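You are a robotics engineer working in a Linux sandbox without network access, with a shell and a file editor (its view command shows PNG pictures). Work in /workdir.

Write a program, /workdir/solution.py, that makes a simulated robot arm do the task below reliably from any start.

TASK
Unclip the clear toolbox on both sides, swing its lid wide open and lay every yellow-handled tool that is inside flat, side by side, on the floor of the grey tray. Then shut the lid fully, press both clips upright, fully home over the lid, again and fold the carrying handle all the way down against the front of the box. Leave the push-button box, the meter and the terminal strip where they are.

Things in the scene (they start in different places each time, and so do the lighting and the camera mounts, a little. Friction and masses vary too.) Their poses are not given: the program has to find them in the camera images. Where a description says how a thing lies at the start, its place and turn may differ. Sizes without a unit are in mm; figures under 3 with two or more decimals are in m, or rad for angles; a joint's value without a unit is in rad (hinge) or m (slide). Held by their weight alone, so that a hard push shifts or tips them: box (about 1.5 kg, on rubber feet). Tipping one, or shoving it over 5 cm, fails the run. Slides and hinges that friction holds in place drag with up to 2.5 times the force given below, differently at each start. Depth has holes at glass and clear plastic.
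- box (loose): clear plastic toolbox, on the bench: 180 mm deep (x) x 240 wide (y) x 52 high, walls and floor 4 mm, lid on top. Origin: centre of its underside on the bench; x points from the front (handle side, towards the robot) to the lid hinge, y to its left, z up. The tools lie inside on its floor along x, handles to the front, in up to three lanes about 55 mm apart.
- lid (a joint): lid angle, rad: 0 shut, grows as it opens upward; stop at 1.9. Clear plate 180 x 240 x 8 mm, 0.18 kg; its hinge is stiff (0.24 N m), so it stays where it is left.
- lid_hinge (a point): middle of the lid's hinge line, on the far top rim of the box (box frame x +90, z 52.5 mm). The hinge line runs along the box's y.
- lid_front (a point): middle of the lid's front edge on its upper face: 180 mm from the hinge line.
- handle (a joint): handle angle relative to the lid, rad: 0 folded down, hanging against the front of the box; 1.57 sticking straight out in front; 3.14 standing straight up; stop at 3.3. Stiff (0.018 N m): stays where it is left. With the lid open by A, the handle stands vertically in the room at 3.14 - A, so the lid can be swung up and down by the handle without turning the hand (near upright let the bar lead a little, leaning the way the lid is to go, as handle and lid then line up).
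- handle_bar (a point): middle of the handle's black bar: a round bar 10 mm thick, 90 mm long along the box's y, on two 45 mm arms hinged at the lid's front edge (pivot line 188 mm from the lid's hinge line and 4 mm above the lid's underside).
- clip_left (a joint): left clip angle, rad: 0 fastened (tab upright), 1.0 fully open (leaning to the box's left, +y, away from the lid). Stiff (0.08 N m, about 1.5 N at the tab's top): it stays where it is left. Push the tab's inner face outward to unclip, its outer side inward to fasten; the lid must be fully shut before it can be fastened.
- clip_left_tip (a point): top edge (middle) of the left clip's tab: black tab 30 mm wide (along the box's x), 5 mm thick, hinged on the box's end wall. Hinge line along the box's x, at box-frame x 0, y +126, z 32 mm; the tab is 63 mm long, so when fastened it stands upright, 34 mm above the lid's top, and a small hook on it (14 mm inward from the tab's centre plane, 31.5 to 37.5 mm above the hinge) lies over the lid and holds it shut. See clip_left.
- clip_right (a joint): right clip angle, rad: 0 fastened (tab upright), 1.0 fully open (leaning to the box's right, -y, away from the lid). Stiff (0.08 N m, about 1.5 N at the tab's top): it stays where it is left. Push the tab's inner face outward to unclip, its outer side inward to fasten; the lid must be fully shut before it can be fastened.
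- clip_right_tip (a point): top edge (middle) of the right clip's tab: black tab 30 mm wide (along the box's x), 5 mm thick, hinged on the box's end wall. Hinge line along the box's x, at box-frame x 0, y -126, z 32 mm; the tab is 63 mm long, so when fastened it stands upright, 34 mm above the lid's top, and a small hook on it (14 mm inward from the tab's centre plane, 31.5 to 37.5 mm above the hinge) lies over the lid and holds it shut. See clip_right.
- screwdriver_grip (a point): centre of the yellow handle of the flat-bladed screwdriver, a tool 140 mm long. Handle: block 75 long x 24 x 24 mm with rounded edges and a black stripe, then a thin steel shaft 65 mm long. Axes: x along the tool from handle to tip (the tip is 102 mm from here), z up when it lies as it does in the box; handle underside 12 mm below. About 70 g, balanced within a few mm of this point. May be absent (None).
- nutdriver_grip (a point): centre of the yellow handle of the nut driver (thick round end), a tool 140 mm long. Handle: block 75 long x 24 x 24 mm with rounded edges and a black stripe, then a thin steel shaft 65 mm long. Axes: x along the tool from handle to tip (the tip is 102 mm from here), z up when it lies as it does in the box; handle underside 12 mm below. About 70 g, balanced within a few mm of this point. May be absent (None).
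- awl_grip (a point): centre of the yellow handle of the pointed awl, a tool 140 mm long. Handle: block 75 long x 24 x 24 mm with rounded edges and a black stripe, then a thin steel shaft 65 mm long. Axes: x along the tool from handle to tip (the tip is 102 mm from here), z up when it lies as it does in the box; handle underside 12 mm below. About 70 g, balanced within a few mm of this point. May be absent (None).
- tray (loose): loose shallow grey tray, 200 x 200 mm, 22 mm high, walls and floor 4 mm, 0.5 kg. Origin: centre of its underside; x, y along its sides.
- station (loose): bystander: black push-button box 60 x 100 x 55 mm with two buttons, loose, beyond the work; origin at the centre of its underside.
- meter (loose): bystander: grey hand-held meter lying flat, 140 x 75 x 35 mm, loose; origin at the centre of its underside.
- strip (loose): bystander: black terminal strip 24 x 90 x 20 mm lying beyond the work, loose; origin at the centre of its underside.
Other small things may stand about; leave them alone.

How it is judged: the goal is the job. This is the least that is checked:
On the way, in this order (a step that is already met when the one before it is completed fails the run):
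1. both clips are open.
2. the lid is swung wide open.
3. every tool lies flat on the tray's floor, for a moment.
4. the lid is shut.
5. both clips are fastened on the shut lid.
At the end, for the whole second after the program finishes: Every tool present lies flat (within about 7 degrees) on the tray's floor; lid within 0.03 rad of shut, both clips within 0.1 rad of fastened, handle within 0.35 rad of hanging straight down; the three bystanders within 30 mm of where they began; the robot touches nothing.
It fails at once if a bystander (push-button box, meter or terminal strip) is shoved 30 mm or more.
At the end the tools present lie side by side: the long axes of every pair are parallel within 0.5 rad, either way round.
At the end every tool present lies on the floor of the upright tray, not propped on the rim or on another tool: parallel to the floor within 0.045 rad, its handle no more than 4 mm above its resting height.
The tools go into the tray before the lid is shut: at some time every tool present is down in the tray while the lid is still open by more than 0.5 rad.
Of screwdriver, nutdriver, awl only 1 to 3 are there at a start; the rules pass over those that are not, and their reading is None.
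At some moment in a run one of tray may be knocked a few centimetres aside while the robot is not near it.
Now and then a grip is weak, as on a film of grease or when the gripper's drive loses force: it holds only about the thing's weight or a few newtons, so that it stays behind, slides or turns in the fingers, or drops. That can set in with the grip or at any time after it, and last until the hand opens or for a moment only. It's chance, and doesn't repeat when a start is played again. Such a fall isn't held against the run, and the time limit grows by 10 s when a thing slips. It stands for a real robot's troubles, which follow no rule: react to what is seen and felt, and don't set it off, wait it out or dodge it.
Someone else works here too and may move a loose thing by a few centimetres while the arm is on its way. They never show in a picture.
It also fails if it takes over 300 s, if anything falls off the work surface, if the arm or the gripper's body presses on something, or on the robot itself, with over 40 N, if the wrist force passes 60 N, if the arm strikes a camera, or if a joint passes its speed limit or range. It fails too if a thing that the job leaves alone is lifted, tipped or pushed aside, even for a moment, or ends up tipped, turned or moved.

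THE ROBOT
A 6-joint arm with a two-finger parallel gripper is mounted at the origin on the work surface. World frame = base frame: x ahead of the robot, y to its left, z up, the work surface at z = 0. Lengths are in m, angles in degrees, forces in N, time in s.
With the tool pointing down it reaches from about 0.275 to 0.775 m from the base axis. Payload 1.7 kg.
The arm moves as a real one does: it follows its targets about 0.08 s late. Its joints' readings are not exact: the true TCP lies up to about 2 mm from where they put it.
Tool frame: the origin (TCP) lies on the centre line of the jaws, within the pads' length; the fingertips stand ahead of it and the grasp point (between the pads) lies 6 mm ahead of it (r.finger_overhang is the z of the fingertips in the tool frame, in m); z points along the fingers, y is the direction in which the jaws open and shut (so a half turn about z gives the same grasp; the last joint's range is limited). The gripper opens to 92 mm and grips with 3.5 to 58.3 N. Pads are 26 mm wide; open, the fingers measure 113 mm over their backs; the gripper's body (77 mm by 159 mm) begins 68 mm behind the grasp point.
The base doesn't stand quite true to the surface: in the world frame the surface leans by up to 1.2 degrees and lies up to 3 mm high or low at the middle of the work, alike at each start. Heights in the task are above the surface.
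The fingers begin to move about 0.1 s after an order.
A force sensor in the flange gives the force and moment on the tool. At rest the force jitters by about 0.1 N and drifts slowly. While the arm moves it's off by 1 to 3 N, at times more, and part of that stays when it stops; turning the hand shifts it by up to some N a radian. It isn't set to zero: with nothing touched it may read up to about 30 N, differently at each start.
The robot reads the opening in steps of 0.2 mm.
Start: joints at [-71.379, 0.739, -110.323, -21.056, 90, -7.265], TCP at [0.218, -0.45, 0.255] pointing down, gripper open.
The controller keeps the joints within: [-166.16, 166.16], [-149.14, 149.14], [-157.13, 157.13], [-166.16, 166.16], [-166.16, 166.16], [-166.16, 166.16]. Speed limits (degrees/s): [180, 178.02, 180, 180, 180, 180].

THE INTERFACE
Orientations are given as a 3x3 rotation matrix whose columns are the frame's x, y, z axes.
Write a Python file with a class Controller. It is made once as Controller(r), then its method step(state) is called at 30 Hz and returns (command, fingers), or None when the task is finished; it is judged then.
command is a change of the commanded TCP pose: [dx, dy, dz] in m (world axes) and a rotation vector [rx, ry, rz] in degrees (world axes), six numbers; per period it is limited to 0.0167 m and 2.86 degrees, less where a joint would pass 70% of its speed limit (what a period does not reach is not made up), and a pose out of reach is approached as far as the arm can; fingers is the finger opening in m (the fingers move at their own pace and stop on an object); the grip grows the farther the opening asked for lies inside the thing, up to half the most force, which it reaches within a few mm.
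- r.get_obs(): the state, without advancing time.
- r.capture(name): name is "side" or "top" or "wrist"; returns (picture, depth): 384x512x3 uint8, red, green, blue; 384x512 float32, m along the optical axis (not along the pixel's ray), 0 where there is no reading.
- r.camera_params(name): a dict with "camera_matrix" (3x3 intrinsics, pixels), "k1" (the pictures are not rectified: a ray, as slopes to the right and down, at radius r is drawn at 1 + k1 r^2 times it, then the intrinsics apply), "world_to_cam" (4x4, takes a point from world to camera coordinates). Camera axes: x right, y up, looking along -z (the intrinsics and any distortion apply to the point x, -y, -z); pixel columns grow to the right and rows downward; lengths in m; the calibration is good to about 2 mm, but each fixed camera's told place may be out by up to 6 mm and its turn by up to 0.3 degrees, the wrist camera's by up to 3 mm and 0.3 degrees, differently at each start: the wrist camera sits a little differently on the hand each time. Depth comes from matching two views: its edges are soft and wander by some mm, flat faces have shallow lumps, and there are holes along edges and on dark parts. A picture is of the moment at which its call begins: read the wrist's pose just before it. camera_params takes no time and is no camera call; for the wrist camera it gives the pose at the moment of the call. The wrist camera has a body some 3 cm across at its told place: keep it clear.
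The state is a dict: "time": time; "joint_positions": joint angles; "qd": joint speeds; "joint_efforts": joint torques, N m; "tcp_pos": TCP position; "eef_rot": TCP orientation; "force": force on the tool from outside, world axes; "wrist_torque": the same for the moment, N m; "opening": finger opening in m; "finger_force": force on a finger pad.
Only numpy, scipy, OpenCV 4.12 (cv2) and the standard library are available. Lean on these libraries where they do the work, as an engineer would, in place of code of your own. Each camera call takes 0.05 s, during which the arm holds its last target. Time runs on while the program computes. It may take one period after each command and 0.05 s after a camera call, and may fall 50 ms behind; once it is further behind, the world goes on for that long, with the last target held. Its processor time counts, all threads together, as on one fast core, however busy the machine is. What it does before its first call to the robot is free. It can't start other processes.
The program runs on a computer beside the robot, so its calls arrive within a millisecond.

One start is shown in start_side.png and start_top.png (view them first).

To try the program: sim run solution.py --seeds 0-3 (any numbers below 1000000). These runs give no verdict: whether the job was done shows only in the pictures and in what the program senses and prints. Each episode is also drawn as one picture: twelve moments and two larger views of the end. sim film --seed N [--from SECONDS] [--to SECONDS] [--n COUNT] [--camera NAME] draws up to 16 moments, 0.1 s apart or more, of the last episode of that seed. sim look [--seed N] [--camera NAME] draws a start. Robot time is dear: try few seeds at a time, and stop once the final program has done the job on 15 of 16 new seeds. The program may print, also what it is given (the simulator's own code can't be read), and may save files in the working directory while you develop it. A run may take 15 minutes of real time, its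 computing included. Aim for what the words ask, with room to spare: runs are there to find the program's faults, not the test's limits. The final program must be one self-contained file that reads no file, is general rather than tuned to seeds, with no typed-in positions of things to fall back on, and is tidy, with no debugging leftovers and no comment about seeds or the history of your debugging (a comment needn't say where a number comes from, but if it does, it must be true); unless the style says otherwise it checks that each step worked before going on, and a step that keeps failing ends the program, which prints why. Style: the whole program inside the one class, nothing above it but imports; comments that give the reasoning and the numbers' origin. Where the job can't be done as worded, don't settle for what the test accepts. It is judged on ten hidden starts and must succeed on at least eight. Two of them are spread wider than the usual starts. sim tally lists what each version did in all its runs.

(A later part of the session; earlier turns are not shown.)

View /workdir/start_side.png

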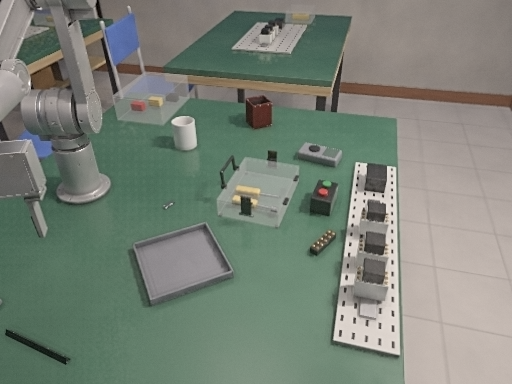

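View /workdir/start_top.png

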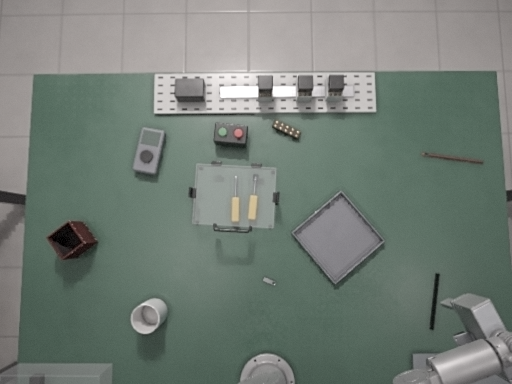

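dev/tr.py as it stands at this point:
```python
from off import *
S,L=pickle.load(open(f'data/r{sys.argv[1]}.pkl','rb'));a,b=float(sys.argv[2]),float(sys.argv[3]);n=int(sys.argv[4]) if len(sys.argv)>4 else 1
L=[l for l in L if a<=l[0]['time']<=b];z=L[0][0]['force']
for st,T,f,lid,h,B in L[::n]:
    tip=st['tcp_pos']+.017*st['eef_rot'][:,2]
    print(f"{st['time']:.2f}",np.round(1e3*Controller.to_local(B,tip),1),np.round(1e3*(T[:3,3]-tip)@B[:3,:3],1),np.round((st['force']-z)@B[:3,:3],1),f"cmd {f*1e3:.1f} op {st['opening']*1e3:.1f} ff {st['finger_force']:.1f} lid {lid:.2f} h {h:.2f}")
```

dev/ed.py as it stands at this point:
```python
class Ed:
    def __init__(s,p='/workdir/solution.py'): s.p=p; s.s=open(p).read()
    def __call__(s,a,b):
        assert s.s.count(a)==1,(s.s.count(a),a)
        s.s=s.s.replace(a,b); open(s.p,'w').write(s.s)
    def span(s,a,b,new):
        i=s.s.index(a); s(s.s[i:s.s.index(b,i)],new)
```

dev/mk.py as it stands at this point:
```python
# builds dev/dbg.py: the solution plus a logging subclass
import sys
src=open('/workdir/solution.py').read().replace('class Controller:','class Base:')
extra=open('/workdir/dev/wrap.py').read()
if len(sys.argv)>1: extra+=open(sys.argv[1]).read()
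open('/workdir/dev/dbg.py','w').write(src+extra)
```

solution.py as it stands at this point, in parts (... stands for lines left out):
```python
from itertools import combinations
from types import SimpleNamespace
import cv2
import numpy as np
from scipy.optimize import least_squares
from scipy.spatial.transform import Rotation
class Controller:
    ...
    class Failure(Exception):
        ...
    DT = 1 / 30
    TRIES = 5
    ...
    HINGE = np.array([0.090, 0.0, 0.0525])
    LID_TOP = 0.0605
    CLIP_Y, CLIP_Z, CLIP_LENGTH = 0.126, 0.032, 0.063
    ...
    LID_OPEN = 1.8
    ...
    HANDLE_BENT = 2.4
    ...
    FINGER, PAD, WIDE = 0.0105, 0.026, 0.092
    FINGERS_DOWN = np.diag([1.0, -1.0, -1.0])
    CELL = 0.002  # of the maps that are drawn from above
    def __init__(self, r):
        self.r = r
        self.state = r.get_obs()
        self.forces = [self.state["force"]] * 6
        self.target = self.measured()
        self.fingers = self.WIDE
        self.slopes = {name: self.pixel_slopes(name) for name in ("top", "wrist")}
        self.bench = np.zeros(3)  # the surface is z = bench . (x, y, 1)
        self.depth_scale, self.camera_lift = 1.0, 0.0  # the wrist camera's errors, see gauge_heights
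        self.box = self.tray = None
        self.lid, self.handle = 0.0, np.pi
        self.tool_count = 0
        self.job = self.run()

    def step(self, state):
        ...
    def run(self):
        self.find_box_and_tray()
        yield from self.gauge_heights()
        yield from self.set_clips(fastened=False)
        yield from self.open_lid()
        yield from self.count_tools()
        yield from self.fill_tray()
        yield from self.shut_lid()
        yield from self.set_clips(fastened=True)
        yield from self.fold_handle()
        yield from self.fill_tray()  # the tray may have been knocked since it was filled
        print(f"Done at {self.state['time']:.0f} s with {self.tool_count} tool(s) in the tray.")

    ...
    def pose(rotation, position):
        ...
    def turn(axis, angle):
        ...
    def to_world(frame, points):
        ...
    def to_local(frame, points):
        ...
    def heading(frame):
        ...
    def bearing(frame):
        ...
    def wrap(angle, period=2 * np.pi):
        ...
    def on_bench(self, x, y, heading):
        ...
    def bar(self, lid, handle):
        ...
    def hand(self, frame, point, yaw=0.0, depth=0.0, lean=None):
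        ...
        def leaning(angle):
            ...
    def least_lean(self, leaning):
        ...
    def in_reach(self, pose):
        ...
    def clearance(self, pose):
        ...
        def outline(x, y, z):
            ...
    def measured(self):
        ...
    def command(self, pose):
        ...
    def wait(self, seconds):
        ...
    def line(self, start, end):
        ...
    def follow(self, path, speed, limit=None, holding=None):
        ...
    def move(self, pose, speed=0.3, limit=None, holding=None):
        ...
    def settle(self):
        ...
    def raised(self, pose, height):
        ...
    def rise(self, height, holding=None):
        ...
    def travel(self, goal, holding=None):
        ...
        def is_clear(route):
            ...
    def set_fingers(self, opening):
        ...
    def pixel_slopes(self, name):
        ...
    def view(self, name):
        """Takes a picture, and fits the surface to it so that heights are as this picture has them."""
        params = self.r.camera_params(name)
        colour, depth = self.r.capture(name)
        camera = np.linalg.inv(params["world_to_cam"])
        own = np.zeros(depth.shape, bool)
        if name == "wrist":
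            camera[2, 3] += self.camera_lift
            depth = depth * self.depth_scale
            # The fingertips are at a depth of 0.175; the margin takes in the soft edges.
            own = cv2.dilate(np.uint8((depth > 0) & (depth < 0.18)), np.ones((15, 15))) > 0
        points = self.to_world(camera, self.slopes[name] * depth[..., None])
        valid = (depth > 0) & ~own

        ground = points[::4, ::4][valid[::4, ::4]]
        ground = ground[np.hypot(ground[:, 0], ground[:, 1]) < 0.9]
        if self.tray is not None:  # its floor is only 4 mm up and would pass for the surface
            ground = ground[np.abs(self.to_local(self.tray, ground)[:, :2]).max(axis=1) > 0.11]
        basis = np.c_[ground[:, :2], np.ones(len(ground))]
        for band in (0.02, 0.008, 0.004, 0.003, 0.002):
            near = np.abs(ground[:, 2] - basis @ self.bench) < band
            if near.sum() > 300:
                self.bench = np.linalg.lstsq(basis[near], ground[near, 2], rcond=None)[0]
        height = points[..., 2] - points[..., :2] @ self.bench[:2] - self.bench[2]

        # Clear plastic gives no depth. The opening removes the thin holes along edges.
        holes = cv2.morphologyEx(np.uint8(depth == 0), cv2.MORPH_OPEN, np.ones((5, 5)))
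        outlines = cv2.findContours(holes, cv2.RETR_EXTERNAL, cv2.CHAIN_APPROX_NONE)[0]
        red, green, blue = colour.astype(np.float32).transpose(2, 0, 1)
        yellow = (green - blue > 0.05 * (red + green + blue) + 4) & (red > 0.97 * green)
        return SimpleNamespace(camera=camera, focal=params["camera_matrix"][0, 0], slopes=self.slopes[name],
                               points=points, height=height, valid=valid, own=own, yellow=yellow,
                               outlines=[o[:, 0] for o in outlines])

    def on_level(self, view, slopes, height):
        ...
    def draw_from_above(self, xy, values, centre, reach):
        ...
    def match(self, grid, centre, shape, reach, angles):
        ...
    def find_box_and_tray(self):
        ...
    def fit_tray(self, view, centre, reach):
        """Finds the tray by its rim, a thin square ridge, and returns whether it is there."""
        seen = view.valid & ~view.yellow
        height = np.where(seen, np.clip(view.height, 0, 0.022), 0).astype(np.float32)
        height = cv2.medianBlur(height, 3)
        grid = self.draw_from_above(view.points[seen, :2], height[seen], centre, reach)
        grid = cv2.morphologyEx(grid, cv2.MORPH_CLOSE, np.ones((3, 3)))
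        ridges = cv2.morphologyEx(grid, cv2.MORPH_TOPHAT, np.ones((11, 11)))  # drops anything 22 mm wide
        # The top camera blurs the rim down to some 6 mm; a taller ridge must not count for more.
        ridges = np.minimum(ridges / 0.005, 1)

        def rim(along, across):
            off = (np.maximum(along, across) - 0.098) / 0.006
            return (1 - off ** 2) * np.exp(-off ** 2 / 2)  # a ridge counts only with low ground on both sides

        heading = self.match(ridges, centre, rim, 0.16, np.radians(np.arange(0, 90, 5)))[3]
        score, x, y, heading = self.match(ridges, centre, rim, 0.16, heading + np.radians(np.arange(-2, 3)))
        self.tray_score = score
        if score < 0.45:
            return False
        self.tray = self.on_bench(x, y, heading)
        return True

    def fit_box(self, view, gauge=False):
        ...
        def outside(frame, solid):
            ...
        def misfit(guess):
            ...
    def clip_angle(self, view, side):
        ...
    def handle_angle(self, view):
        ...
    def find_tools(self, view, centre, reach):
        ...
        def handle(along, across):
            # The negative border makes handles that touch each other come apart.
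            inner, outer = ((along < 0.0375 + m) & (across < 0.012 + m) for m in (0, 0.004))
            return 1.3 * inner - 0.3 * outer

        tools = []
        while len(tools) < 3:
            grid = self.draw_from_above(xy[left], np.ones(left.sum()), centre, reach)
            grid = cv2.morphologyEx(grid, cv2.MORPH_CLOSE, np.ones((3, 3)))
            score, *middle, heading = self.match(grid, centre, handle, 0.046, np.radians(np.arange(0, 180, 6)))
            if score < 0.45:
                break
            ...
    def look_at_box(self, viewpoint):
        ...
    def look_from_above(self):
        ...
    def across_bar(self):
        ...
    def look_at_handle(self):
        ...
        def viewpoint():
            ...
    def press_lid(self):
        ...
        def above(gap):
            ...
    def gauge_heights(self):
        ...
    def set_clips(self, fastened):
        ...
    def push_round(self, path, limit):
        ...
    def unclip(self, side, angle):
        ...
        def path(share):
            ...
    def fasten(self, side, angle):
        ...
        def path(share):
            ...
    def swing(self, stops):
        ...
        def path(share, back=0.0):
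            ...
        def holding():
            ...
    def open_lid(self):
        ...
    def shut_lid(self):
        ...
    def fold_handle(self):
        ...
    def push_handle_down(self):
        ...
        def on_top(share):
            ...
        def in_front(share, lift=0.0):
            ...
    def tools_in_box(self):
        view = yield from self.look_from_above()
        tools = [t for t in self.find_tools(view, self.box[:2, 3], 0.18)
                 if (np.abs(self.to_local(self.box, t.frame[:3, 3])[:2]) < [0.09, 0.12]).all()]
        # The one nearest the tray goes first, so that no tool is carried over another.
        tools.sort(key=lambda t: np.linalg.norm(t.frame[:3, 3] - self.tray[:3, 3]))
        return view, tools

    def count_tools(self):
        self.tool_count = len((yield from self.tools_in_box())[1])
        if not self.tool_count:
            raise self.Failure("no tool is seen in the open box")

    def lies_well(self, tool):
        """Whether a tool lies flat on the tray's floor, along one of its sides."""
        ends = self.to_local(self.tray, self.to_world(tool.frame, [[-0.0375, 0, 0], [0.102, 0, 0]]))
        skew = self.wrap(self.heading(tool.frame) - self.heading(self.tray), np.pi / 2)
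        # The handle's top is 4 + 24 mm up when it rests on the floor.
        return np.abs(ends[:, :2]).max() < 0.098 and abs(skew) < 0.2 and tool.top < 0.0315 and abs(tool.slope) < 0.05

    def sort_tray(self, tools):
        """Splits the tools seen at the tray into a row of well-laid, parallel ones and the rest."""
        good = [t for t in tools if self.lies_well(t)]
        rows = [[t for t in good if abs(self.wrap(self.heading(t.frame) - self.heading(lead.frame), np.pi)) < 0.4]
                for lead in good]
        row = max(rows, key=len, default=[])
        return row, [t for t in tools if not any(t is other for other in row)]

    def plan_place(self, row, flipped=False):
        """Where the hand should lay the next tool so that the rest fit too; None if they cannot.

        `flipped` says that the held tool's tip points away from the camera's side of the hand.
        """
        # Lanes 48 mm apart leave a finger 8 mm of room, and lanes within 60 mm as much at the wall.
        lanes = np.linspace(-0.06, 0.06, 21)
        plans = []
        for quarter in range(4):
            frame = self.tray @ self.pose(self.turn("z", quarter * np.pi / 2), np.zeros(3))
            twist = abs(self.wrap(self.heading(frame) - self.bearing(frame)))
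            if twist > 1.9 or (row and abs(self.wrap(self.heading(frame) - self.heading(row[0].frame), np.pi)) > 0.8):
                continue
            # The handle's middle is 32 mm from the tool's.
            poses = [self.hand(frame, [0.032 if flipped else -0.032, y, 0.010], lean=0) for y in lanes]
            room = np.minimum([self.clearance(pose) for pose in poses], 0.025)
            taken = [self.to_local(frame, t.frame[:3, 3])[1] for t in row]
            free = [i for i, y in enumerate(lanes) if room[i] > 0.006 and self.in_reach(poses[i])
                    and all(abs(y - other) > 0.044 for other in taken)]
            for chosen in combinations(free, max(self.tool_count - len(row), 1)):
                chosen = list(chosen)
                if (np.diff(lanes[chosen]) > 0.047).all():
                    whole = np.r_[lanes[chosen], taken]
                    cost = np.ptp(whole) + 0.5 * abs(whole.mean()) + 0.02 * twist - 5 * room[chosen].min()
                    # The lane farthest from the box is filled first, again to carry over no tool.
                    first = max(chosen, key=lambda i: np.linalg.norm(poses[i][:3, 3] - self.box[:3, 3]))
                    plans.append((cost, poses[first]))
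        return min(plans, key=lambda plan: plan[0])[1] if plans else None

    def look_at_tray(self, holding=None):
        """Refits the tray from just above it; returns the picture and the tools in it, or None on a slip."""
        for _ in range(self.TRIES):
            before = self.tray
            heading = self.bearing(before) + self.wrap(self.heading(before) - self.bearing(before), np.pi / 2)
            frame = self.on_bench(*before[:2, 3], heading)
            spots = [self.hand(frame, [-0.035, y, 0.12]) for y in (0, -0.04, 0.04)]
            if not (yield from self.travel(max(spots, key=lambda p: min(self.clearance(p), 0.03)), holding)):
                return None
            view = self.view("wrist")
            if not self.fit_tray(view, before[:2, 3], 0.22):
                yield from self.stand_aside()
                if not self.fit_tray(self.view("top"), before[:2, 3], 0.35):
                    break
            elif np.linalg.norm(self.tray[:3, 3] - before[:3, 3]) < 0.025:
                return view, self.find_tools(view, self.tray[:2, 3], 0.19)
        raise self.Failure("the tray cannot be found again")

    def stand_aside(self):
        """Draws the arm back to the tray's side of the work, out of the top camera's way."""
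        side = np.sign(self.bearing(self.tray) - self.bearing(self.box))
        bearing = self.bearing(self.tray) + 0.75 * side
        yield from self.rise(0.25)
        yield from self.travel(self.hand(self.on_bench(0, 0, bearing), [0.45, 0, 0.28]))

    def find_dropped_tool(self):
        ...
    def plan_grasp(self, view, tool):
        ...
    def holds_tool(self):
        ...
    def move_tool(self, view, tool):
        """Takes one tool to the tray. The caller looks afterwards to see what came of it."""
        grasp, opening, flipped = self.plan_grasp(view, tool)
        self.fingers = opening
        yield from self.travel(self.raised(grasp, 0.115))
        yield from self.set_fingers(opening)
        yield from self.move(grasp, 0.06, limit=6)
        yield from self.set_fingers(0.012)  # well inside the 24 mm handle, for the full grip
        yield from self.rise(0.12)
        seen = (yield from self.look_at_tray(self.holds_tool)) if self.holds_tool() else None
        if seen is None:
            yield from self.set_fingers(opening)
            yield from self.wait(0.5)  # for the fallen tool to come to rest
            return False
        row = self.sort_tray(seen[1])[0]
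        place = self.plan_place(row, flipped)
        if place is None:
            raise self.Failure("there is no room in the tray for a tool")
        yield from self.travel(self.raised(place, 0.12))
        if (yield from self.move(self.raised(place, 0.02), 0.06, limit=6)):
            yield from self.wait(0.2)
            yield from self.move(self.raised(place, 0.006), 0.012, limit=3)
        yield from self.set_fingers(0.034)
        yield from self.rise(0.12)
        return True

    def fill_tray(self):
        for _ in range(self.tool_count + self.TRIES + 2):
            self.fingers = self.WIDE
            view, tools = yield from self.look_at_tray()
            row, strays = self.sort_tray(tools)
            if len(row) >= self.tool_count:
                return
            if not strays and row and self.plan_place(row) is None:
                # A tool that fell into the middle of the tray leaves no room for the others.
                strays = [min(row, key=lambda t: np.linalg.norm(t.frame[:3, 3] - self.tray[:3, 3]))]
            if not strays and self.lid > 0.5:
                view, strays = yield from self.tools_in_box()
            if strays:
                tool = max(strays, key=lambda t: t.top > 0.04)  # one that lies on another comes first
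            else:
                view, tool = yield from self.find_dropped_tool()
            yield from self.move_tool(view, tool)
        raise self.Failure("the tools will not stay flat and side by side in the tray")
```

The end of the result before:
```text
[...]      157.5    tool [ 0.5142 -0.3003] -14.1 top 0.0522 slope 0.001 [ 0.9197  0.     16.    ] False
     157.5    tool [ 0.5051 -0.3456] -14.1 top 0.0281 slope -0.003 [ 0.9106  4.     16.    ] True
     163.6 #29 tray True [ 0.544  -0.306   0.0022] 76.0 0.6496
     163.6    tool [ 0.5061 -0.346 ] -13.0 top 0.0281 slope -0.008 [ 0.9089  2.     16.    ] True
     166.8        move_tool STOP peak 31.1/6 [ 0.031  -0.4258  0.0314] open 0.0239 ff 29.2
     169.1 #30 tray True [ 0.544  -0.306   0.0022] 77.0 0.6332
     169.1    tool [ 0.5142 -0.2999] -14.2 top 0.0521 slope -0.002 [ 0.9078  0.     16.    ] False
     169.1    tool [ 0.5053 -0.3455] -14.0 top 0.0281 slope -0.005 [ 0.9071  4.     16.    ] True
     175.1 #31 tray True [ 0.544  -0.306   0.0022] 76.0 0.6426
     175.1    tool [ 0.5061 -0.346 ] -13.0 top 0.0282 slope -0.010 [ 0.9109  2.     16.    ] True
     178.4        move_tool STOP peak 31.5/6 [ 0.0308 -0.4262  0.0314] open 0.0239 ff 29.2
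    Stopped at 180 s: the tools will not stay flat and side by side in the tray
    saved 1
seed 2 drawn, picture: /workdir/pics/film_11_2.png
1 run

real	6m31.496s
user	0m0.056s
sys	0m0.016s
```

```bash
cd /workdir; cat > dev/sh.py <<'E'
import pickle,cv2,numpy as np,sys
S=pickle.load(open(f'data/r{sys.argv[1]}.pkl','rb'))[0]
rows=[]
for a in sys.argv[2:]:
    n,p,im,de,pre=S[int(a)]
    lo,hi=np.percentile(de[de>0],[25,95])
    c=cv2.applyColorMap(np.clip((de-lo)/(hi-lo)*255,0,255).astype('u1'),cv2.COLORMAP_TURBO); c[de==0]=0
    rows.append(np.vstack([im[...,::-1],c]))
cv2.imwrite('dev/m.png',np.hstack(rows))
E
python3 dev/sh.py 1 7 8 16 18; python3 dev/tr.py 1 32.6 38.2 4;  python3 dev/tr.py 1 82.5 83.8 2
```

View /workdir/dev/m.png

```text
32.61 [-111.7   -0.1   85.6] [0.4 0.1 0.5] [0. 0. 0.] cmd 9.2 op 9.8 ff 3.0 lid 0.00 h 2.84
32.74 [-111.7   -0.1   85.6] [0.4 0.1 0.5] [-0.1  0.1 -0.1] cmd 9.2 op 9.6 ff 15.0 lid 0.00 h 2.84
32.88 [-111.7   -0.1   85.6] [0.4 0.1 0.5] [ 0.2 -0.5 -0.2] cmd 9.2 op 9.6 ff 15.1 lid 0.00 h 2.84
33.01 [-111.6   -0.1   85.7] [0.4 0.1 0.5] [ 1.1 -0.4 -3.9] cmd 9.2 op 9.6 ff 15.1 lid 0.00 h 2.84
33.14 [-111.5   -0.1   86.4] [0.4 0.1 4.7] [ 1.9 -0.5 -5.1] cmd 9.2 op 9.6 ff 15.1 lid 0.03 h 2.81
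33.27 [-112.    -0.3   91.5] [1.5 0.3 7.7] [ 3.7  3.6 -5.8] cmd 9.2 op 9.6 ff 15.2 lid 0.07 h 2.77
33.41 [-110.7   -0.1  101.1] [1.2 0.1 6.1] [ 2.5 -1.5 -5.8] cmd 9.2 op 9.6 ff 15.1 lid 0.12 h 2.73
33.54 [-109.8   -0.1  109.1] [1.5 0.1 6. ] [ 2.2 -2.3 -5.5] cmd 9.2 op 9.6 ff 15.1 lid 0.16 h 2.68
33.67 [-108.2   -0.1  117. ] [1.6 0.1 6. ] [ 2.4 -2.  -5.8] cmd 9.2 op 9.6 ff 15.1 lid 0.20 h 2.64
33.81 [-106.4   -0.2  125. ] [1.7 0.2 5.9] [ 2.2 -1.3 -5.8] cmd 9.2 op 9.6 ff 15.1 lid 0.24 h 2.60
33.94 [-104.3   -0.2  132.8] [1.9 0.2 5.8] [ 2.7 -2.1 -6.1] cmd 9.2 op 9.6 ff 15.1 lid 0.29 h 2.56
34.08 [-101.9   -0.2  140.6] [2.1 0.2 5.7] [ 2.5 -1.2 -5.1] cmd 9.2 op 9.6 ff 15.1 lid 0.33 h 2.51
34.21 [-99.2  -0.2 148.2] [2.3 0.2 5.6] [ 2.3 -1.  -5.6] cmd 9.2 op 9.6 ff 15.1 lid 0.37 h 2.47
34.34 [-96.1  -0.2 155.7] [2.6 0.2 5.5] [ 1.7 -1.3 -5.6] cmd 9.2 op 9.6 ff 15.1 lid 0.42 h 2.43
34.48 [-92.8  -0.2 163.1] [4.  0.2 6.3] [ 2.2 -1.6 -6.2] cmd 9.2 op 9.6 ff 15.1 lid 0.46 h 2.40
34.61 [-87.8  -0.2 171.3] [6.2 0.2 7.3] [ 0.2 -1.6 -5.8] cmd 9.2 op 9.6 ff 15.1 lid 0.52 h 2.40
34.74 [-79.9  -0.1 181.8] [6.  0.1 5.6] [-0.  -3.1 -6.1] cmd 9.2 op 9.6 ff 15.1 lid 0.57 h 2.40
34.88 [-71.9  -0.1 192.4] [6.  0.1 3.5] [ 0.7 -3.5 -4.8] cmd 9.2 op 9.6 ff 15.1 lid 0.62 h 2.40
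35.01 [-63.9  -0.  199.8] [6.6 0.  4.1] [-2.1 -3.4 -3.9] cmd 9.2 op 9.6 ff 15.1 lid 0.67 h 2.40
35.14 [-55.5  -0.  206.6] [7.1 0.  4.8] [-1.8 -3.4 -3.6] cmd 9.2 op 9.6 ff 15.1 lid 0.73 h 2.40
35.27 [-46.4  -0.  214. ] [7.4 0.  4.5] [-1.2 -3.7 -3.5] cmd 9.2 op 9.6 ff 15.1 lid 0.78 h 2.40
35.41 [-37.   -0.  221.1] [7.7 0.  3.9] [-2.1 -3.  -2.8] cmd 9.2 op 9.6 ff 15.1 lid 0.83 h 2.40
35.54 [-27.3   0.  227.7] [ 7.9 -0.   3.4] [-2.  -2.8 -3.2] cmd 9.2 op 9.6 ff 15.1 lid 0.88 h 2.40
35.67 [-17.2   0.  233.7] [ 8.1 -0.   2.8] [-1.8 -2.4 -2.8] cmd 9.2 op 9.6 ff 15.1 lid 0.94 h 2.40
35.81 [ -6.8   0.1 239.3] [ 8.3 -0.1  2.2] [-1.4 -3.3 -2.1] cmd 9.2 op 9.6 ff 15.1 lid 0.99 h 2.40
35.94 [  3.8   0.1 244.2] [ 8.5 -0.1  1.7] [-2.2 -2.8 -2.7] cmd 9.2 op 9.6 ff 15.1 lid 1.04 h 2.40
36.08 [ 14.7   0.1 248.6] [ 8.7 -0.1  1.1] [-2.  -2.7 -2.4] cmd 9.2 op 9.6 ff 15.1 lid 1.10 h 2.40
36.21 [ 25.9   0.1 252.5] [ 8.8 -0.1  0.5] [-1.6 -2.3 -2. ] cmd 9.2 op 9.6 ff 15.1 lid 1.15 h 2.40
36.34 [ 37.1   0.2 255.7] [ 8.9 -0.2 -0.2] [-2.4 -2.6 -1.4] cmd 9.2 op 9.6 ff 15.1 lid 1.20 h 2.40
36.48 [ 48.6   0.2 258.4] [ 9.  -0.2 -0.8] [-1.6 -2.9 -1.5] cmd 9.2 op 9.6 ff 15.1 lid 1.25 h 2.40
36.61 [ 60.1   0.3 260.5] [ 9.  -0.3 -1.4] [-1.8 -2.3 -1.4] cmd 9.2 op 9.6 ff 15.1 lid 1.31 h 2.40
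36.74 [ 71.8   0.3 261.9] [ 9.  -0.3 -2.1] [-2.3 -2.1 -0.8] cmd 9.2 op 9.6 ff 15.1 lid 1.36 h 2.40
36.88 [ 83.5   0.3 262.7] [ 9.  -0.3 -2.7] [-1.3 -2.3 -1.4] cmd 9.2 op 9.6 ff 15.1 lid 1.41 h 2.40
37.01 [ 95.2   0.4 263. ] [ 9.  -0.4 -3.3] [-1.7 -1.2 -0.5] cmd 9.2 op 9.6 ff 15.1 lid 1.46 h 2.40
37.14 [106.9   0.4 262.6] [ 9.  -0.4 -4. ] [-1.1 -1.3 -0.7] cmd 9.2 op 9.6 ff 15.1 lid 1.52 h 2.40
37.27 [118.5   0.5 261.5] [ 8.9 -0.5 -4.6] [-1.4 -1.2 -0.5] cmd 9.2 op 9.6 ff 15.1 lid 1.57 h 2.40
37.41 [130.1   0.5 259.9] [ 8.8 -0.5 -5.2] [-2.2 -1.1 -0.4] cmd 9.2 op 9.6 ff 15.1 lid 1.62 h 2.40
37.54 [141.6   0.6 257.7] [ 8.7 -0.6 -5.8] [-1.8 -1.1  0.2] cmd 9.2 op 9.6 ff 15.1 lid 1.67 h 2.40
37.67 [152.9   0.6 254.8] [ 8.5 -0.6 -6.4] [-1.6 -1.  -0.2] cmd 9.2 op 9.6 ff 15.1 lid 1.73 h 2.40
37.81 [164.    0.7 251.3] [ 8.2 -0.7 -6.9] [-1.3 -0.6 -0.5] cmd 9.2 op 9.6 ff 15.1 lid 1.78 h 2.40
37.94 [174.3   0.8 247.4] [ 2.1 -0.8 -4.6] [-0.8 -0.9  0.8] cmd 9.2 op 9.6 ff 15.1 lid 1.80 h 2.40
38.08 [177.7   0.7 244.9] [-1.3 -0.7 -2.1] [3.1 1.  0.8] cmd 9.2 op 9.6 ff 15.1 lid 1.80 h 2.40
82.52 [  28.7 -425.3   25.2] [-0.   0.2 -6.1] [0. 0. 0.] cmd 12.0 op 23.9 ff 29.1 lid 1.81 h 2.44
82.58 [  28.5 -425.2   21.2] [ 0.1  0.1 -2.9] [ 0.5  0.7 -0.7] cmd 12.0 op 23.9 ff 29.1 lid 1.81 h 2.44
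82.65 [  28.1 -425.    18.1] [ 0.6 -0.1  0.2] [ 0.1  0.4 -0.4] cmd 12.0 op 23.9 ff 29.2 lid 1.81 h 2.44
82.72 [  28.  -424.9   17.3] [ 0.7 -0.2  1.1] [ 0.1  0.2 -0.2] cmd 12.0 op 23.9 ff 29.1 lid 1.81 h 2.44
82.78 [  28.1 -425.    17.4] [ 0.6 -0.1  0.9] [0.3 0.5 0. ] cmd 12.0 op 23.9 ff 29.1 lid 1.81 h 2.44
82.85 [  28.1 -425.    17.4] [ 0.6 -0.1  0.9] [ 0.2  0.7 -0.4] cmd 12.0 op 23.9 ff 29.1 lid 1.81 h 2.44
82.92 [  28.1 -425.    17.4] [ 0.5 -0.1  0.9] [0.3 0.3 0. ] cmd 12.0 op 23.9 ff 29.1 lid 1.81 h 2.44
82.98 [  28.1 -425.    17.4] [ 0.5 -0.1  0.8] [ 0.3  0.9 -0.2] cmd 12.0 op 23.9 ff 29.1 lid 1.81 h 2.44
83.05 [  28.1 -425.    17.4] [ 0.6 -0.1  0.1] [ 0.2  0.8 -0.3] cmd 12.0 op 23.9 ff 29.1 lid 1.81 h 2.44
83.12 [  28.3 -425.    17.6] [ 0.4 -0.  -0.8] [-0.4  0.5 -0.5] cmd 12.0 op 23.9 ff 29.1 lid 1.81 h 2.44
83.18 [  28.7 -425.2   18. ] [ 0.   0.1 -1.9] [ 0.2  0.6 -0.5] cmd 12.0 op 23.9 ff 29.1 lid 1.81 h 2.44
83.25 [  29.  -425.4   18.3] [-0.3  0.3 -3. ] [-0.1  0.9 -0.2] cmd 12.0 op 23.9 ff 29.1 lid 1.81 h 2.44
83.32 [  29.1 -425.4   17.8] [-0.4  0.4 -3.4] [-0.2  0.9 -0.2] cmd 12.0 op 23.9 ff 29.1 lid 1.81 h 2.44
83.38 [  28.9 -425.3   16.6] [-0.2  0.3 -2.9] [-0.3  0.7 -0.3] cmd 12.0 op 23.9 ff 29.2 lid 1.81 h 2.44
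83.45 [  28.6 -425.2   15.2] [ 0.1  0.1 -2.3] [ 0.2  0.7 -0.9] cmd 12.0 op 23.9 ff 29.1 lid 1.81 h 2.44
83.52 [  29.  -425.3   14.7] [-0.4  0.1  0. ] [-1.8  1.2  5.5] cmd 34.0 op 23.9 ff 29.2 lid 1.81 h 2.44
83.58 [  29.2 -425.4   14.7] [-0.5  0.2 -0. ] [-1.2  1.2  3.6] cmd 34.0 op 23.9 ff 29.2 lid 1.81 h 2.44
83.65 [  29.2 -425.4   14.6] [-0.5  0.2  0.1] [-0.4  0.9 -0.1] cmd 34.0 op 26.9 ff 0.0 lid 1.81 h 2.44
83.72 [  29.2 -425.4   14.7] [-0.5  0.2  0. ] [-0.5  0.6  0.6] cmd 34.0 op 32.2 ff 0.0 lid 1.81 h 2.44
83.78 [  29.2 -425.4   14.7] [-0.5  0.2  0. ] [-0.6  0.7  0.3] cmd 34.0 op 33.5 ff 0.0 lid 1.81 h 2.44
```

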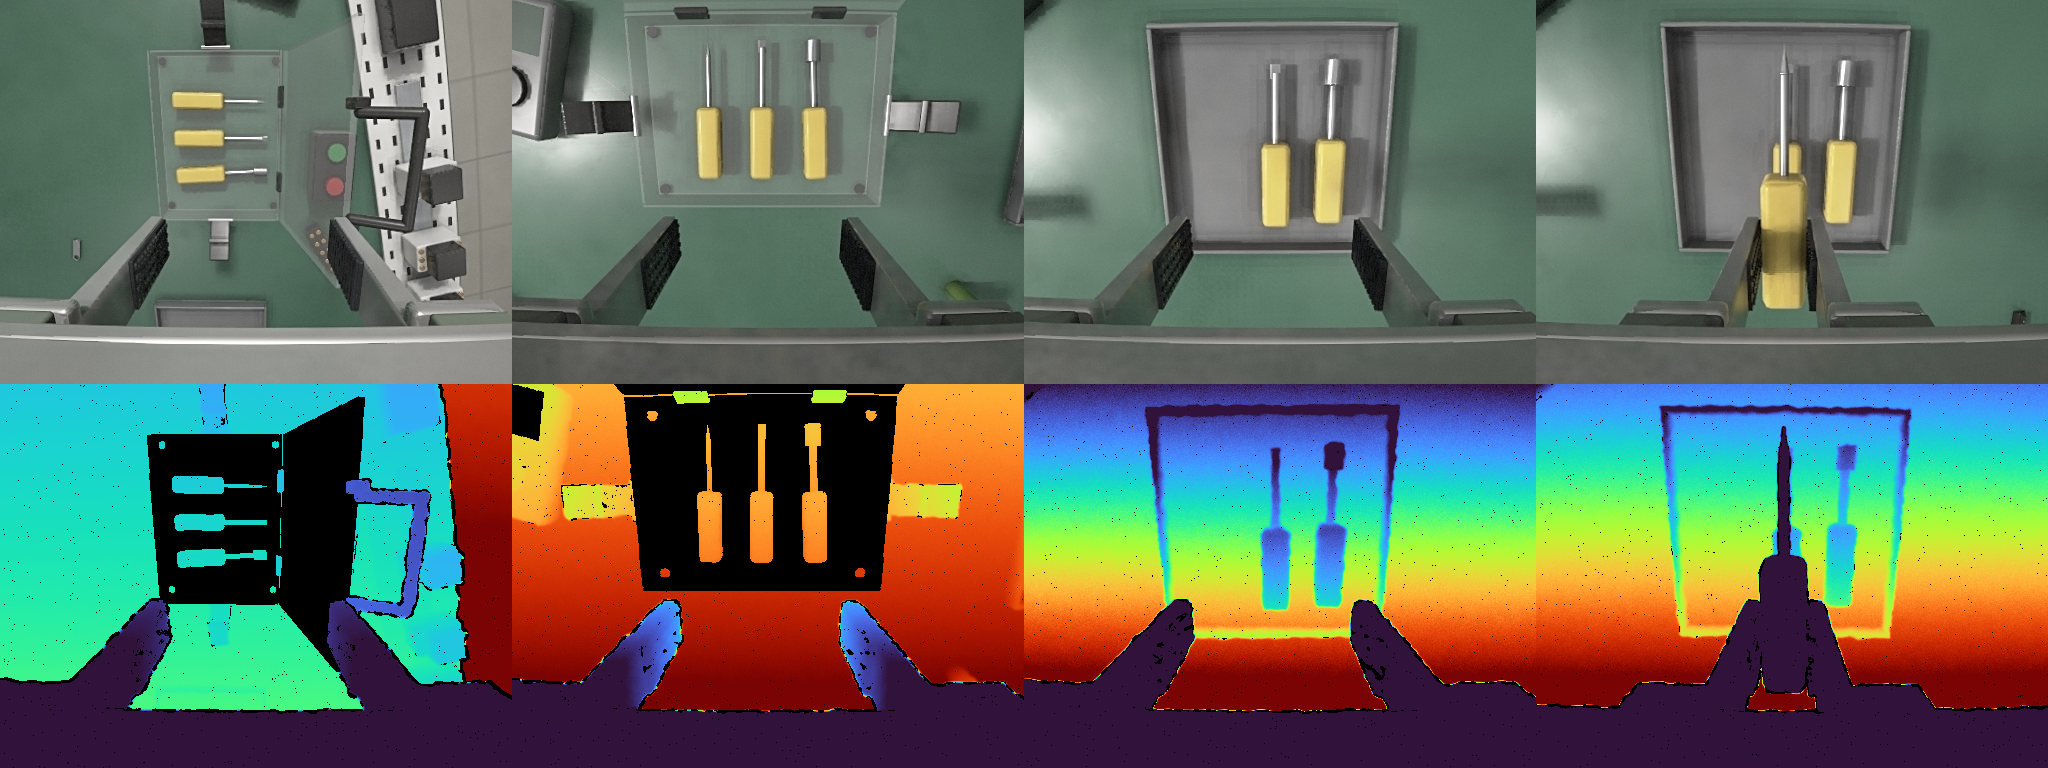

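```bash
cd /workdir/dev; python3 - <<'E'
from ed import Ed
e=Ed()
e('''        self.tool_count = 0
''','''        self.tool_count = 0
        self.row = []  # frames of the well-laid tools, relative to the tray
''')
e('''        yield from self.count_tools()
        yield from self.fill_tray()
''','''        yield from self.empty_box()
''')
e('''        # Clear plastic gives no depth. The opening removes the thin holes along edges.
        holes = cv2.morphologyEx(np.uint8(depth == 0), cv2.MORPH_OPEN, np.ones((5, 5)))
''','''        # Clear plastic gives no depth. Opening removes the thin holes along other things' edges,
        # and closing bridges the slit between the box and its open lid.
        holes = cv2.morphologyEx(np.uint8(depth == 0), cv2.MORPH_OPEN, np.ones((5, 5)))
        holes = cv2.morphologyEx(holes, cv2.MORPH_CLOSE, np.ones((7, 7)))
''')
e('''        if score < 0.45:
            return False
        self.tray =''','''        if score < 0.33:
            return False
        if self.tray is not None:  # of its four equal turns, keep the one that self.row refers to
            heading = self.heading(self.tray) + self.wrap(heading - self.heading(self.tray), np.pi / 2)
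        self.tray =''')
e.span('    def count_tools','    def lies_well','')
e('''    def fill_tray(self):
''','''    def empty_box(self):
        view, tools = yield from self.tools_in_box()
        if not tools:
            raise self.Failure("no tool is seen in the open box")
        self.tool_count = len(tools)
        yield from self.move_tool(view, tools[0])
        yield from self.fill_tray()

    def fill_tray(self):
''')
e('''    def plan_place(self, row, flipped=False):''','''    def remember_row(self, row, held):
        """Notes where the laid tools are. A held tool may hide one, which then stays as last seen."""
        seen = [np.linalg.solve(self.tray, t.frame) for t in row]
        hidden = sorted(self.row, key=lambda old: -min((np.linalg.norm((old - new)[:2, 3]) for new in seen), default=0))
        self.row = seen + (hidden[:max(len(self.row) - len(seen), 0)] if held else [])

    def plan_place(self, flipped=False):''')
e('''        lanes = np.linspace(-0.06, 0.06, 21)
''','''        lanes = np.linspace(-0.06, 0.06, 21)
        row = [self.tray @ tool for tool in self.row]
''')
e('self.heading(row[0].frame), np.pi)) > 0.8','self.heading(row[0]), np.pi)) > 0.8')
e('taken = [self.to_local(frame, t.frame[:3, 3])[1] for t in row]','taken = [self.to_local(frame, tool[:3, 3])[1] for tool in row]')
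e.span('    def look_at_tray','    def stand_aside','''    def over_tray(self):
        """A pose over the tray's middle, or beside it if the lid is near, with all of the rim in view."""
        heading = self.bearing(self.tray) + self.wrap(self.heading(self.tray) - self.bearing(self.tray), np.pi / 2)
        frame = self.on_bench(*self.tray[:2, 3], heading)
        spots = [self.hand(frame, [-0.035, y, 0.12]) for y in (0, -0.04, 0.04)]
        return max(spots, key=lambda pose: min(self.clearance(pose), 0.03))

    def look_at_tray(self, viewpoint, holding=None):
        """Refits the tray and its row; returns the picture, the row and the other tools, or None on a slip."""
        for _ in range(self.TRIES):
            before = self.tray
            if not (yield from self.travel(viewpoint(), holding)):
                return None
            view = self.view("wrist")
            if not self.fit_tray(view, before[:2, 3], 0.22):
                yield from self.stand_aside()
                if not self.fit_tray(self.view("top"), before[:2, 3], 0.35):
                    break
            elif np.linalg.norm(self.tray[:3, 3] - before[:3, 3]) < 0.015:
                row, strays = self.sort_tray(self.find_tools(view, self.tray[:2, 3], 0.19))
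                self.remember_row(row, held=holding is not None)
                return view, row, strays
        raise self.Failure("the tray cannot be found again")

''')
e.span('        yield from self.move(grasp, 0.06','    def empty_box','''        yield from self.move(grasp, 0.05, limit=6)
        yield from self.set_fingers(0.012)  # well inside the 24 mm handle, for the full grip
        yield from self.rise(0.12)

        def over_lane():
            place = self.plan_place(flipped)
            if place is None:
                raise self.Failure("there is no room in the tray for a tool")
            return self.raised(place, 0.12)

        # From over the free lane, the held tool hides none of the others.
        if self.holds_tool() and (yield from self.look_at_tray(over_lane, self.holds_tool)):
            place = over_lane()
            yield from self.travel(place)
            yield from self.rise(0.06)
            if (yield from self.move(self.raised(place, 0.02), 0.04, limit=6)):
                yield from self.wait(0.2)
                yield from self.move(self.raised(place, 0.006), 0.012, limit=3)
            yield from self.set_fingers(0.034)
            yield from self.rise(0.12)
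        else:
            yield from self.set_fingers(opening)
            yield from self.wait(0.5)  # for the fallen tool to come to rest

''')
e('''            view, tools = yield from self.look_at_tray()
            row, strays = self.sort_tray(tools)
''','''            view, row, strays = yield from self.look_at_tray(self.over_tray)
''')
e('''self.plan_place(row) is None:
                # A tool that fell into the middle of the tray leaves no room for the others.
                strays = [min(row, key=lambda t: np.linalg.norm(t.frame[:3, 3] - self.tray[:3, 3]))]
''','''self.plan_place() is None:
                # A tool that fell or slid towards the tray's middle leaves no room for the others.
                strays = [min(row, key=lambda t: np.linalg.norm(t.frame[:3, 3] - self.tray[:3, 3]))]
                self.remember_row([t for t in row if t is not strays[0]], held=False)
''')
E
cd ..; python3 dev/mk.py; time sim run dev/dbg.py --seeds 2-4 > dev/out.txt; grep -v '    tool \[' dev/out.txt
```

```text
seed 2: ran (188.77 s, 6.12 s of it while the program computed)
  peaks (forces smoothed over 0.04 s; joint_speed as a share of its limit): {'wrist_N': 20.26, 'joint_speed': 0.44}; upsets: ['tray knocked at 50.4 s', 'tray was moved 19 mm at 52.1 s']
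  printed:
       0.1 #0 tray True [ 0.482  -0.258   0.0047] 77.0 0.6373
       3.9 #1 box [0.5832 0.1221 0.0001] -13.55 lid 0.000 fit 0.88
       3.9 scale 1.0078036920801372
       3.9 #1 box [0.5837 0.122  0.0001] -13.56 lid 0.000 fit 0.88
       3.9 #2 box [ 0.5837  0.122  -0.0026] -13.56 lid 0.000 fit 0.88
       7.7        press_lid STOP peak 11.4/9 [-0.0493  0.0001  0.0629] open 0.0005 ff 5.0
       8.6    gap 0.0024
       9.9 #3 box [ 0.5834  0.1219 -0.0002] -13.52 lid 0.000 fit 0.89
       9.9    clip 1 0.017
       9.9    clip -1 0.02
      15.6        push_round STOP peak 12.8/7 [0.0004 0.1599 0.0635] open 0.0005 ff 5.3
      18.6 #4 box [ 0.5835  0.122  -0.0002] -13.55 lid 0.000 fit 0.93
      18.6    clip 1 0.998
      18.6    clip -1 0.016
      24.5        push_round STOP peak 9.3/7 [ 0.0005 -0.1598  0.0622] open 0.0005 ff 4.3
      27.5 #5 box [ 0.5837  0.1219 -0.0002] -13.54 lid 0.003 fit 0.97
      27.5    clip 1 1.0
      27.5    clip -1 0.997
      29.9 #6 box [ 0.587   0.1184 -0.0001] -13.40 lid 0.002 fit 0.93
      29.9    handle 2.86 493
      38.3        swing end peak 8.8/14 [0.1777 0.0007 0.2449] open 0.0096 ff 15.1
      41.1 #7 box [ 0.5865  0.1197 -0.0012] -13.56 lid 1.810 fit 0.95
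      41.1    handle 2.42 731
      45.1 #8 box [ 0.5835  0.1218 -0.0002] -13.53 lid 1.886 fit 1.00
      53.2 #9 tray True [ 0.544 -0.306  0.002] 76.0 0.4547
      54.6 #10 tray True [ 0.546 -0.304  0.002] 77.0 0.6394
      59.3        move_tool STOP peak 6.7/3 [ 0.0322 -0.4714  0.0077] open 0.0239 ff 29.1
      61.9 #11 tray True [ 0.544  -0.306   0.0022] 77.0 0.6284
      65.9 #12 box [ 0.584   0.1217 -0.0002] -13.51 lid 1.909 fit 0.88
      74.9 #13 tray True [ 0.544  -0.306   0.0022] 76.0 0.6514
      79.7        move_tool STOP peak 6.3/3 [ 0.0297 -0.4254  0.0077] open 0.0239 ff 29.1
      82.2 #14 tray True [ 0.544  -0.306   0.0022] 77.0 0.6448
      86.3 #15 box [ 0.5835  0.1218 -0.0002] -13.49 lid 1.950 fit 0.88
      96.5 #16 tray True [ 0.544  -0.306   0.0022] 76.0 0.6449
     100.6 #17 box [ 0.584   0.1217 -0.0002] -13.47 lid 1.938 fit 0.88
     109.5 #18 tray True [ 0.544  -0.306   0.0024] 76.0 0.6339
     114.5        move_tool STOP peak 6.4/3 [ 0.03   -0.3773  0.0075] open 0.0239 ff 29.1
     117.1 #19 tray True [ 0.544  -0.306   0.0022] 76.0 0.6295
     121.6 #20 box [ 0.5865  0.1189 -0.0012] -13.46 lid 1.809 fit 0.95
     121.6    handle 2.42 716
     130.2        swing STOP peak 21.6/14 [-0.1263  0.0006  0.0861] open 0.0096 ff 15.3
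     132.8 #21 box [ 0.5864  0.1177 -0.0001] -13.88 lid 0.011 fit 0.93
     132.8    handle 2.44 503
     137.8        press_lid STOP peak 12.6/9 [-0.0493  0.0001  0.0604] open 0.0005 ff 5.1
     138.7    gap -0.0001
     140.0 #22 box [ 0.5831  0.1211 -0.0002] -13.89 lid 0.000 fit 0.97
     140.0    clip 1 1.0
     140.0    clip -1 0.995
     147.1        push_round STOP peak 8.4/7 [-0.0001  0.139   0.0855] open 0.0005 ff 3.0
     149.9 #23 box [ 0.5832  0.1207 -0.0002] -13.92 lid 0.000 fit 0.93
     149.9    clip 1 0.016
     149.9    clip -1 0.998
     157.3        push_round STOP peak 8.1/7 [ 0.0003 -0.1364  0.0864] open 0.0005 ff 3.1
     160.1 #24 box [ 0.5831  0.1209 -0.0002] -13.95 lid 0.000 fit 0.89
     160.1    clip 1 0.012
     160.1    clip -1 0.013
     162.5 #25 box [ 0.5864  0.1177 -0.    ] -13.85 lid 0.005 fit 0.87
     162.5    handle 2.44 496
     166.4        swing end peak 8.9/14 [-0.1412 -0.0003  0.0567] open 0.0096 ff 15.1
     169.2 #26 box [ 0.5863  0.1176 -0.0001] -13.91 lid 0.002 fit 0.88
     169.2    handle 1.96 395
     180.3        push_handle_down STOP peak 13.8/5 [-0.1167 -0.0001  0.0046] open 0.0005 ff 5.8
     184.4 #27 box [ 0.5863  0.1177 -0.    ] -13.89 lid 0.001 fit 0.88
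     184.4    handle -0.0 336
     186.8 #28 tray True [ 0.544  -0.306   0.0022] 77.0 0.6338
    Done at 187 s with 3 tool(s) in the tray.
    saved 4
seed 3: ran (131.37 s, 2.73 s of it while the program computed)
  peaks (forces smoothed over 0.04 s; joint_speed as a share of its limit): {'wrist_N': 18.21, 'joint_speed': 0.41}; upsets: ['tray was moved 25 mm at 12.3 s', 'tray knocked at 41.7 s']
  printed:
       0.0 #0 tray True [0.574  0.21   0.0086] 87.0 0.5752
       3.1 #1 box [ 0.5877 -0.1886  0.0035] -0.46 lid 0.000 fit 0.89
       3.1 scale 1.0101627710748449
       3.1 #1 box [ 0.5883 -0.1886  0.0035] -0.45 lid 0.000 fit 0.89
       3.1 #2 box [ 0.5883 -0.1886 -0.0001] -0.46 lid 0.000 fit 0.89
       7.0        press_lid STOP peak 10.8/9 [-0.0492 -0.0001  0.0615] open 0.0005 ff 4.6
       8.0    gap 0.001
       9.3 #3 box [ 0.5882 -0.1887  0.001 ] -0.36 lid 0.000 fit 0.88
       9.3    clip 1 0.019
       9.3    clip -1 0.021
      14.9        push_round STOP peak 7.9/7 [0.0003 0.1589 0.0635] open 0.0005 ff 3.5
      17.9 #4 box [ 0.5883 -0.1886  0.001 ] -0.40 lid 0.000 fit 0.92
      17.9    clip 1 0.986
      17.9    clip -1 0.027
      23.7        push_round STOP peak 11.5/7 [ 0.0006 -0.1603  0.0626] open 0.0005 ff 6.1
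      26.7 #5 box [ 0.5882 -0.1887  0.001 ] -0.41 lid 0.004 fit 0.97
      26.7    clip 1 0.988
      26.7    clip -1 1.003
      29.1 #6 box [ 0.5902 -0.1888  0.0014] -0.51 lid 0.007 fit 0.92
      29.1    handle 2.94 602
      37.4        swing end peak 8.7/14 [0.1792 0.0016 0.2445] open 0.0096 ff 15.1
      40.2 #7 box [ 0.5889 -0.1891  0.0002] -0.08 lid 1.811 fit 0.95
      40.2    handle 2.46 708
      44.2 #8 box [ 0.5878 -0.1894  0.001 ] -0.18 lid 1.950 fit 0.88
      52.1 #9 tray True [0.49   0.228  0.0006] 86.0 0.5000
      53.7 #10 tray True [0.49   0.228  0.0006] 86.0 0.6440
      58.4        move_tool STOP peak 8.4/3 [-0.1304  0.4193  0.0082] open 0.0239 ff 29.2
      60.9 #11 tray True [0.49   0.228  0.0006] 86.0 0.6228
      64.1 #12 box [ 0.589  -0.1886  0.0002] -0.21 lid 1.810 fit 0.95
      64.1    handle 2.46 732
      72.8        swing STOP peak 23.6/14 [-0.1328 -0.0007  0.0751] open 0.0096 ff 15.1
      75.5 #13 box [ 0.5893 -0.1882  0.0015] 0.26 lid 0.008 fit 0.92
      75.5    handle 2.22 482
      80.6        press_lid STOP peak 11.9/9 [-0.0491 -0.0001  0.0602] open 0.0005 ff 5.4
      81.5    gap -0.0002
      82.8 #14 box [ 0.5875 -0.188   0.001 ] 0.26 lid 0.000 fit 0.97
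      82.8    clip 1 0.988
      82.8    clip -1 1.005
      90.0        push_round STOP peak 7.7/7 [0.0001 0.138  0.0855] open 0.0005 ff 3.7
      92.8 #15 box [ 0.5874 -0.1881  0.001 ] 0.38 lid 0.000 fit 0.92
      92.8    clip 1 0.016
      92.8    clip -1 1.004
     100.1        push_round STOP peak 7.9/7 [-0.0002 -0.1375  0.0854] open 0.0005 ff 3.0
     102.9 #16 box [ 0.5875 -0.1878  0.001 ] 0.33 lid 0.003 fit 0.87
     102.9    clip 1 0.014
     102.9    clip -1 0.023
     105.3 #17 box [ 0.5893 -0.1878  0.0014] 0.27 lid 0.006 fit 0.86
     105.3    handle 2.22 472
     109.1        swing end peak 7.4/14 [-0.1405 -0.0003  0.0576] open 0.0096 ff 15.1
     111.9 #18 box [ 0.5891 -0.1881  0.0014] 0.23 lid 0.006 fit 0.86
     111.9    handle 1.96 452
     123.0        push_handle_down STOP peak 10.9/5 [-0.1163 -0.0004  0.0048] open 0.0005 ff 4.7
     127.1 #19 box [ 0.5892 -0.1882  0.0014] 0.24 lid 0.004 fit 0.86
     127.1    handle -0.0 331
     129.4 #20 tray True [0.49   0.228  0.0006] 86.0 0.6275
    Done at 129 s with 1 tool(s) in the tray.
    saved 2
seed 4: ran (151.02 s, 3.77 s of it while the program computed)
  peaks (forces smoothed over 0.04 s; joint_speed as a share of its limit): {'wrist_N': 22.54, 'joint_speed': 0.5}
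  printed:
       0.1 #0 tray True [ 0.528  -0.21    0.0007] 47.0 0.7047
       4.3 #1 box [ 0.5001  0.2821 -0.0035] 20.66 lid 0.000 fit 0.85
       4.3 scale 1.0038064727461702
       4.3 #1 box [ 0.5003  0.2822 -0.0035] 20.65 lid 0.000 fit 0.85
       4.3 #2 box [ 0.5002  0.2822 -0.0048] 20.65 lid 0.000 fit 0.85
       8.0        press_lid STOP peak 11.3/9 [-0.0493 -0.0001  0.0649] open 0.0005 ff 5.0
       8.9    gap 0.0044
      10.3 #3 box [ 0.5002  0.2822 -0.0004] 20.62 lid 0.000 fit 0.86
      10.3    clip 1 0.021
      10.3    clip -1 0.02
      16.0        push_round STOP peak 10.9/7 [0.0004 0.1596 0.0632] open 0.0005 ff 4.8
      18.9 #4 box [ 0.5003  0.2824 -0.0004] 20.59 lid 0.000 fit 0.93
      18.9    clip 1 1.004
      18.9    clip -1 0.02
      24.8        push_round STOP peak 12.4/7 [ 0.0007 -0.1603  0.0624] open 0.0005 ff 7.2
      27.7 #5 box [ 0.5003  0.2822 -0.0004] 20.73 lid 0.000 fit 0.97
      27.7    clip 1 1.001
      27.7    clip -1 1.001
      30.1 #6 box [ 0.5009  0.2814 -0.0007] 20.60 lid 0.007 fit 0.82
      30.1    handle 3.06 582
      38.4        swing end peak 6.4/14 [0.1771 0.0005 0.2454] open 0.0096 ff 15.2
      41.3 #7 box [ 0.4997  0.281  -0.0011] 20.57 lid 1.808 fit 0.95
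      41.3    handle 2.4 710
      45.2 #8 box [ 0.5001  0.2821 -0.0004] 20.55 lid 1.859 fit 0.88
      53.4 #9 tray True [ 0.532 -0.208  0.002] 47.0 0.6673
      58.1        move_tool STOP peak 8.6/3 [-0.1775 -0.4528  0.0086] open 0.0239 ff 29.1
      60.6 #10 tray True [ 0.53  -0.208  0.002] 47.0 0.6235
      63.7 #11 box [ 0.5002  0.282  -0.0004] 20.76 lid 1.909 fit 0.88
      72.0 #12 tray True [ 0.53  -0.208  0.002] 46.0 0.6531
      76.8        move_tool STOP peak 8.1/3 [-0.1374 -0.4303  0.0088] open 0.0239 ff 29.1
      79.3 #13 tray True [ 0.53  -0.208  0.002] 47.0 0.6415
      83.2 #14 box [ 0.4998  0.281  -0.0011] 20.59 lid 1.808 fit 0.95
      83.2    handle 2.4 694
      91.8        swing STOP peak 26.4/14 [-0.1292 -0.      0.08  ] open 0.0096 ff 15.3
      94.5 #15 box [ 0.5008  0.2812 -0.0007] 20.60 lid 0.007 fit 0.94
      94.5    handle 2.26 442
      99.5        press_lid STOP peak 11.9/9 [-0.0494  0.0002  0.0608] open 0.0005 ff 5.1
     100.3    gap 0.0003
     101.7 #16 box [ 0.5001  0.2821 -0.0004] 20.64 lid 0.001 fit 0.97
     101.7    clip 1 1.002
     101.7    clip -1 1.001
     108.9        push_round STOP peak 8.1/7 [-0.0004  0.138   0.0853] open 0.0005 ff 3.1
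     111.7 #17 box [ 0.5001  0.2818 -0.0004] 20.63 lid 0.000 fit 0.93
     111.7    clip 1 0.018
     111.7    clip -1 1.001
     119.0        push_round STOP peak 8.6/7 [-0.     -0.1376  0.0856] open 0.0005 ff 3.8
     121.8 #18 box [ 0.5002  0.2821 -0.0004] 20.61 lid 0.000 fit 0.89
     121.8    clip 1 0.015
     121.8    clip -1 0.017
     124.2 #19 box [ 0.5008  0.281  -0.0007] 20.63 lid 0.001 fit 0.88
     124.2    handle 2.28 431
     128.0        swing end peak 6.6/14 [-0.1408 -0.0004  0.0571] open 0.0096 ff 15.1
     130.8 #20 box [ 0.5007  0.2814 -0.0007] 20.64 lid 0.003 fit 0.88
     130.8    handle 1.9 405
     141.9        push_handle_down STOP peak 11.0/5 [-0.1154 -0.0002  0.0045] open 0.0005 ff 4.8
     146.0 #21 box [ 0.5009  0.281  -0.0007] 20.60 lid 0.000 fit 0.88
     146.0    handle 0.02 324
     149.0 #22 tray True [ 0.53  -0.208  0.002] 47.0 0.6352
    Done at 149 s with 2 tool(s) in the tray.
    saved 3
seed 2 drawn, picture: /workdir/pics/film_14_2.png
seed 3 drawn, picture: /workdir/pics/film_14_3.png
seed 4 drawn, picture: /workdir/pics/film_14_4.png
3 run

real	9m1.879s
user	0m0.057s
sys	0m0.016s
```

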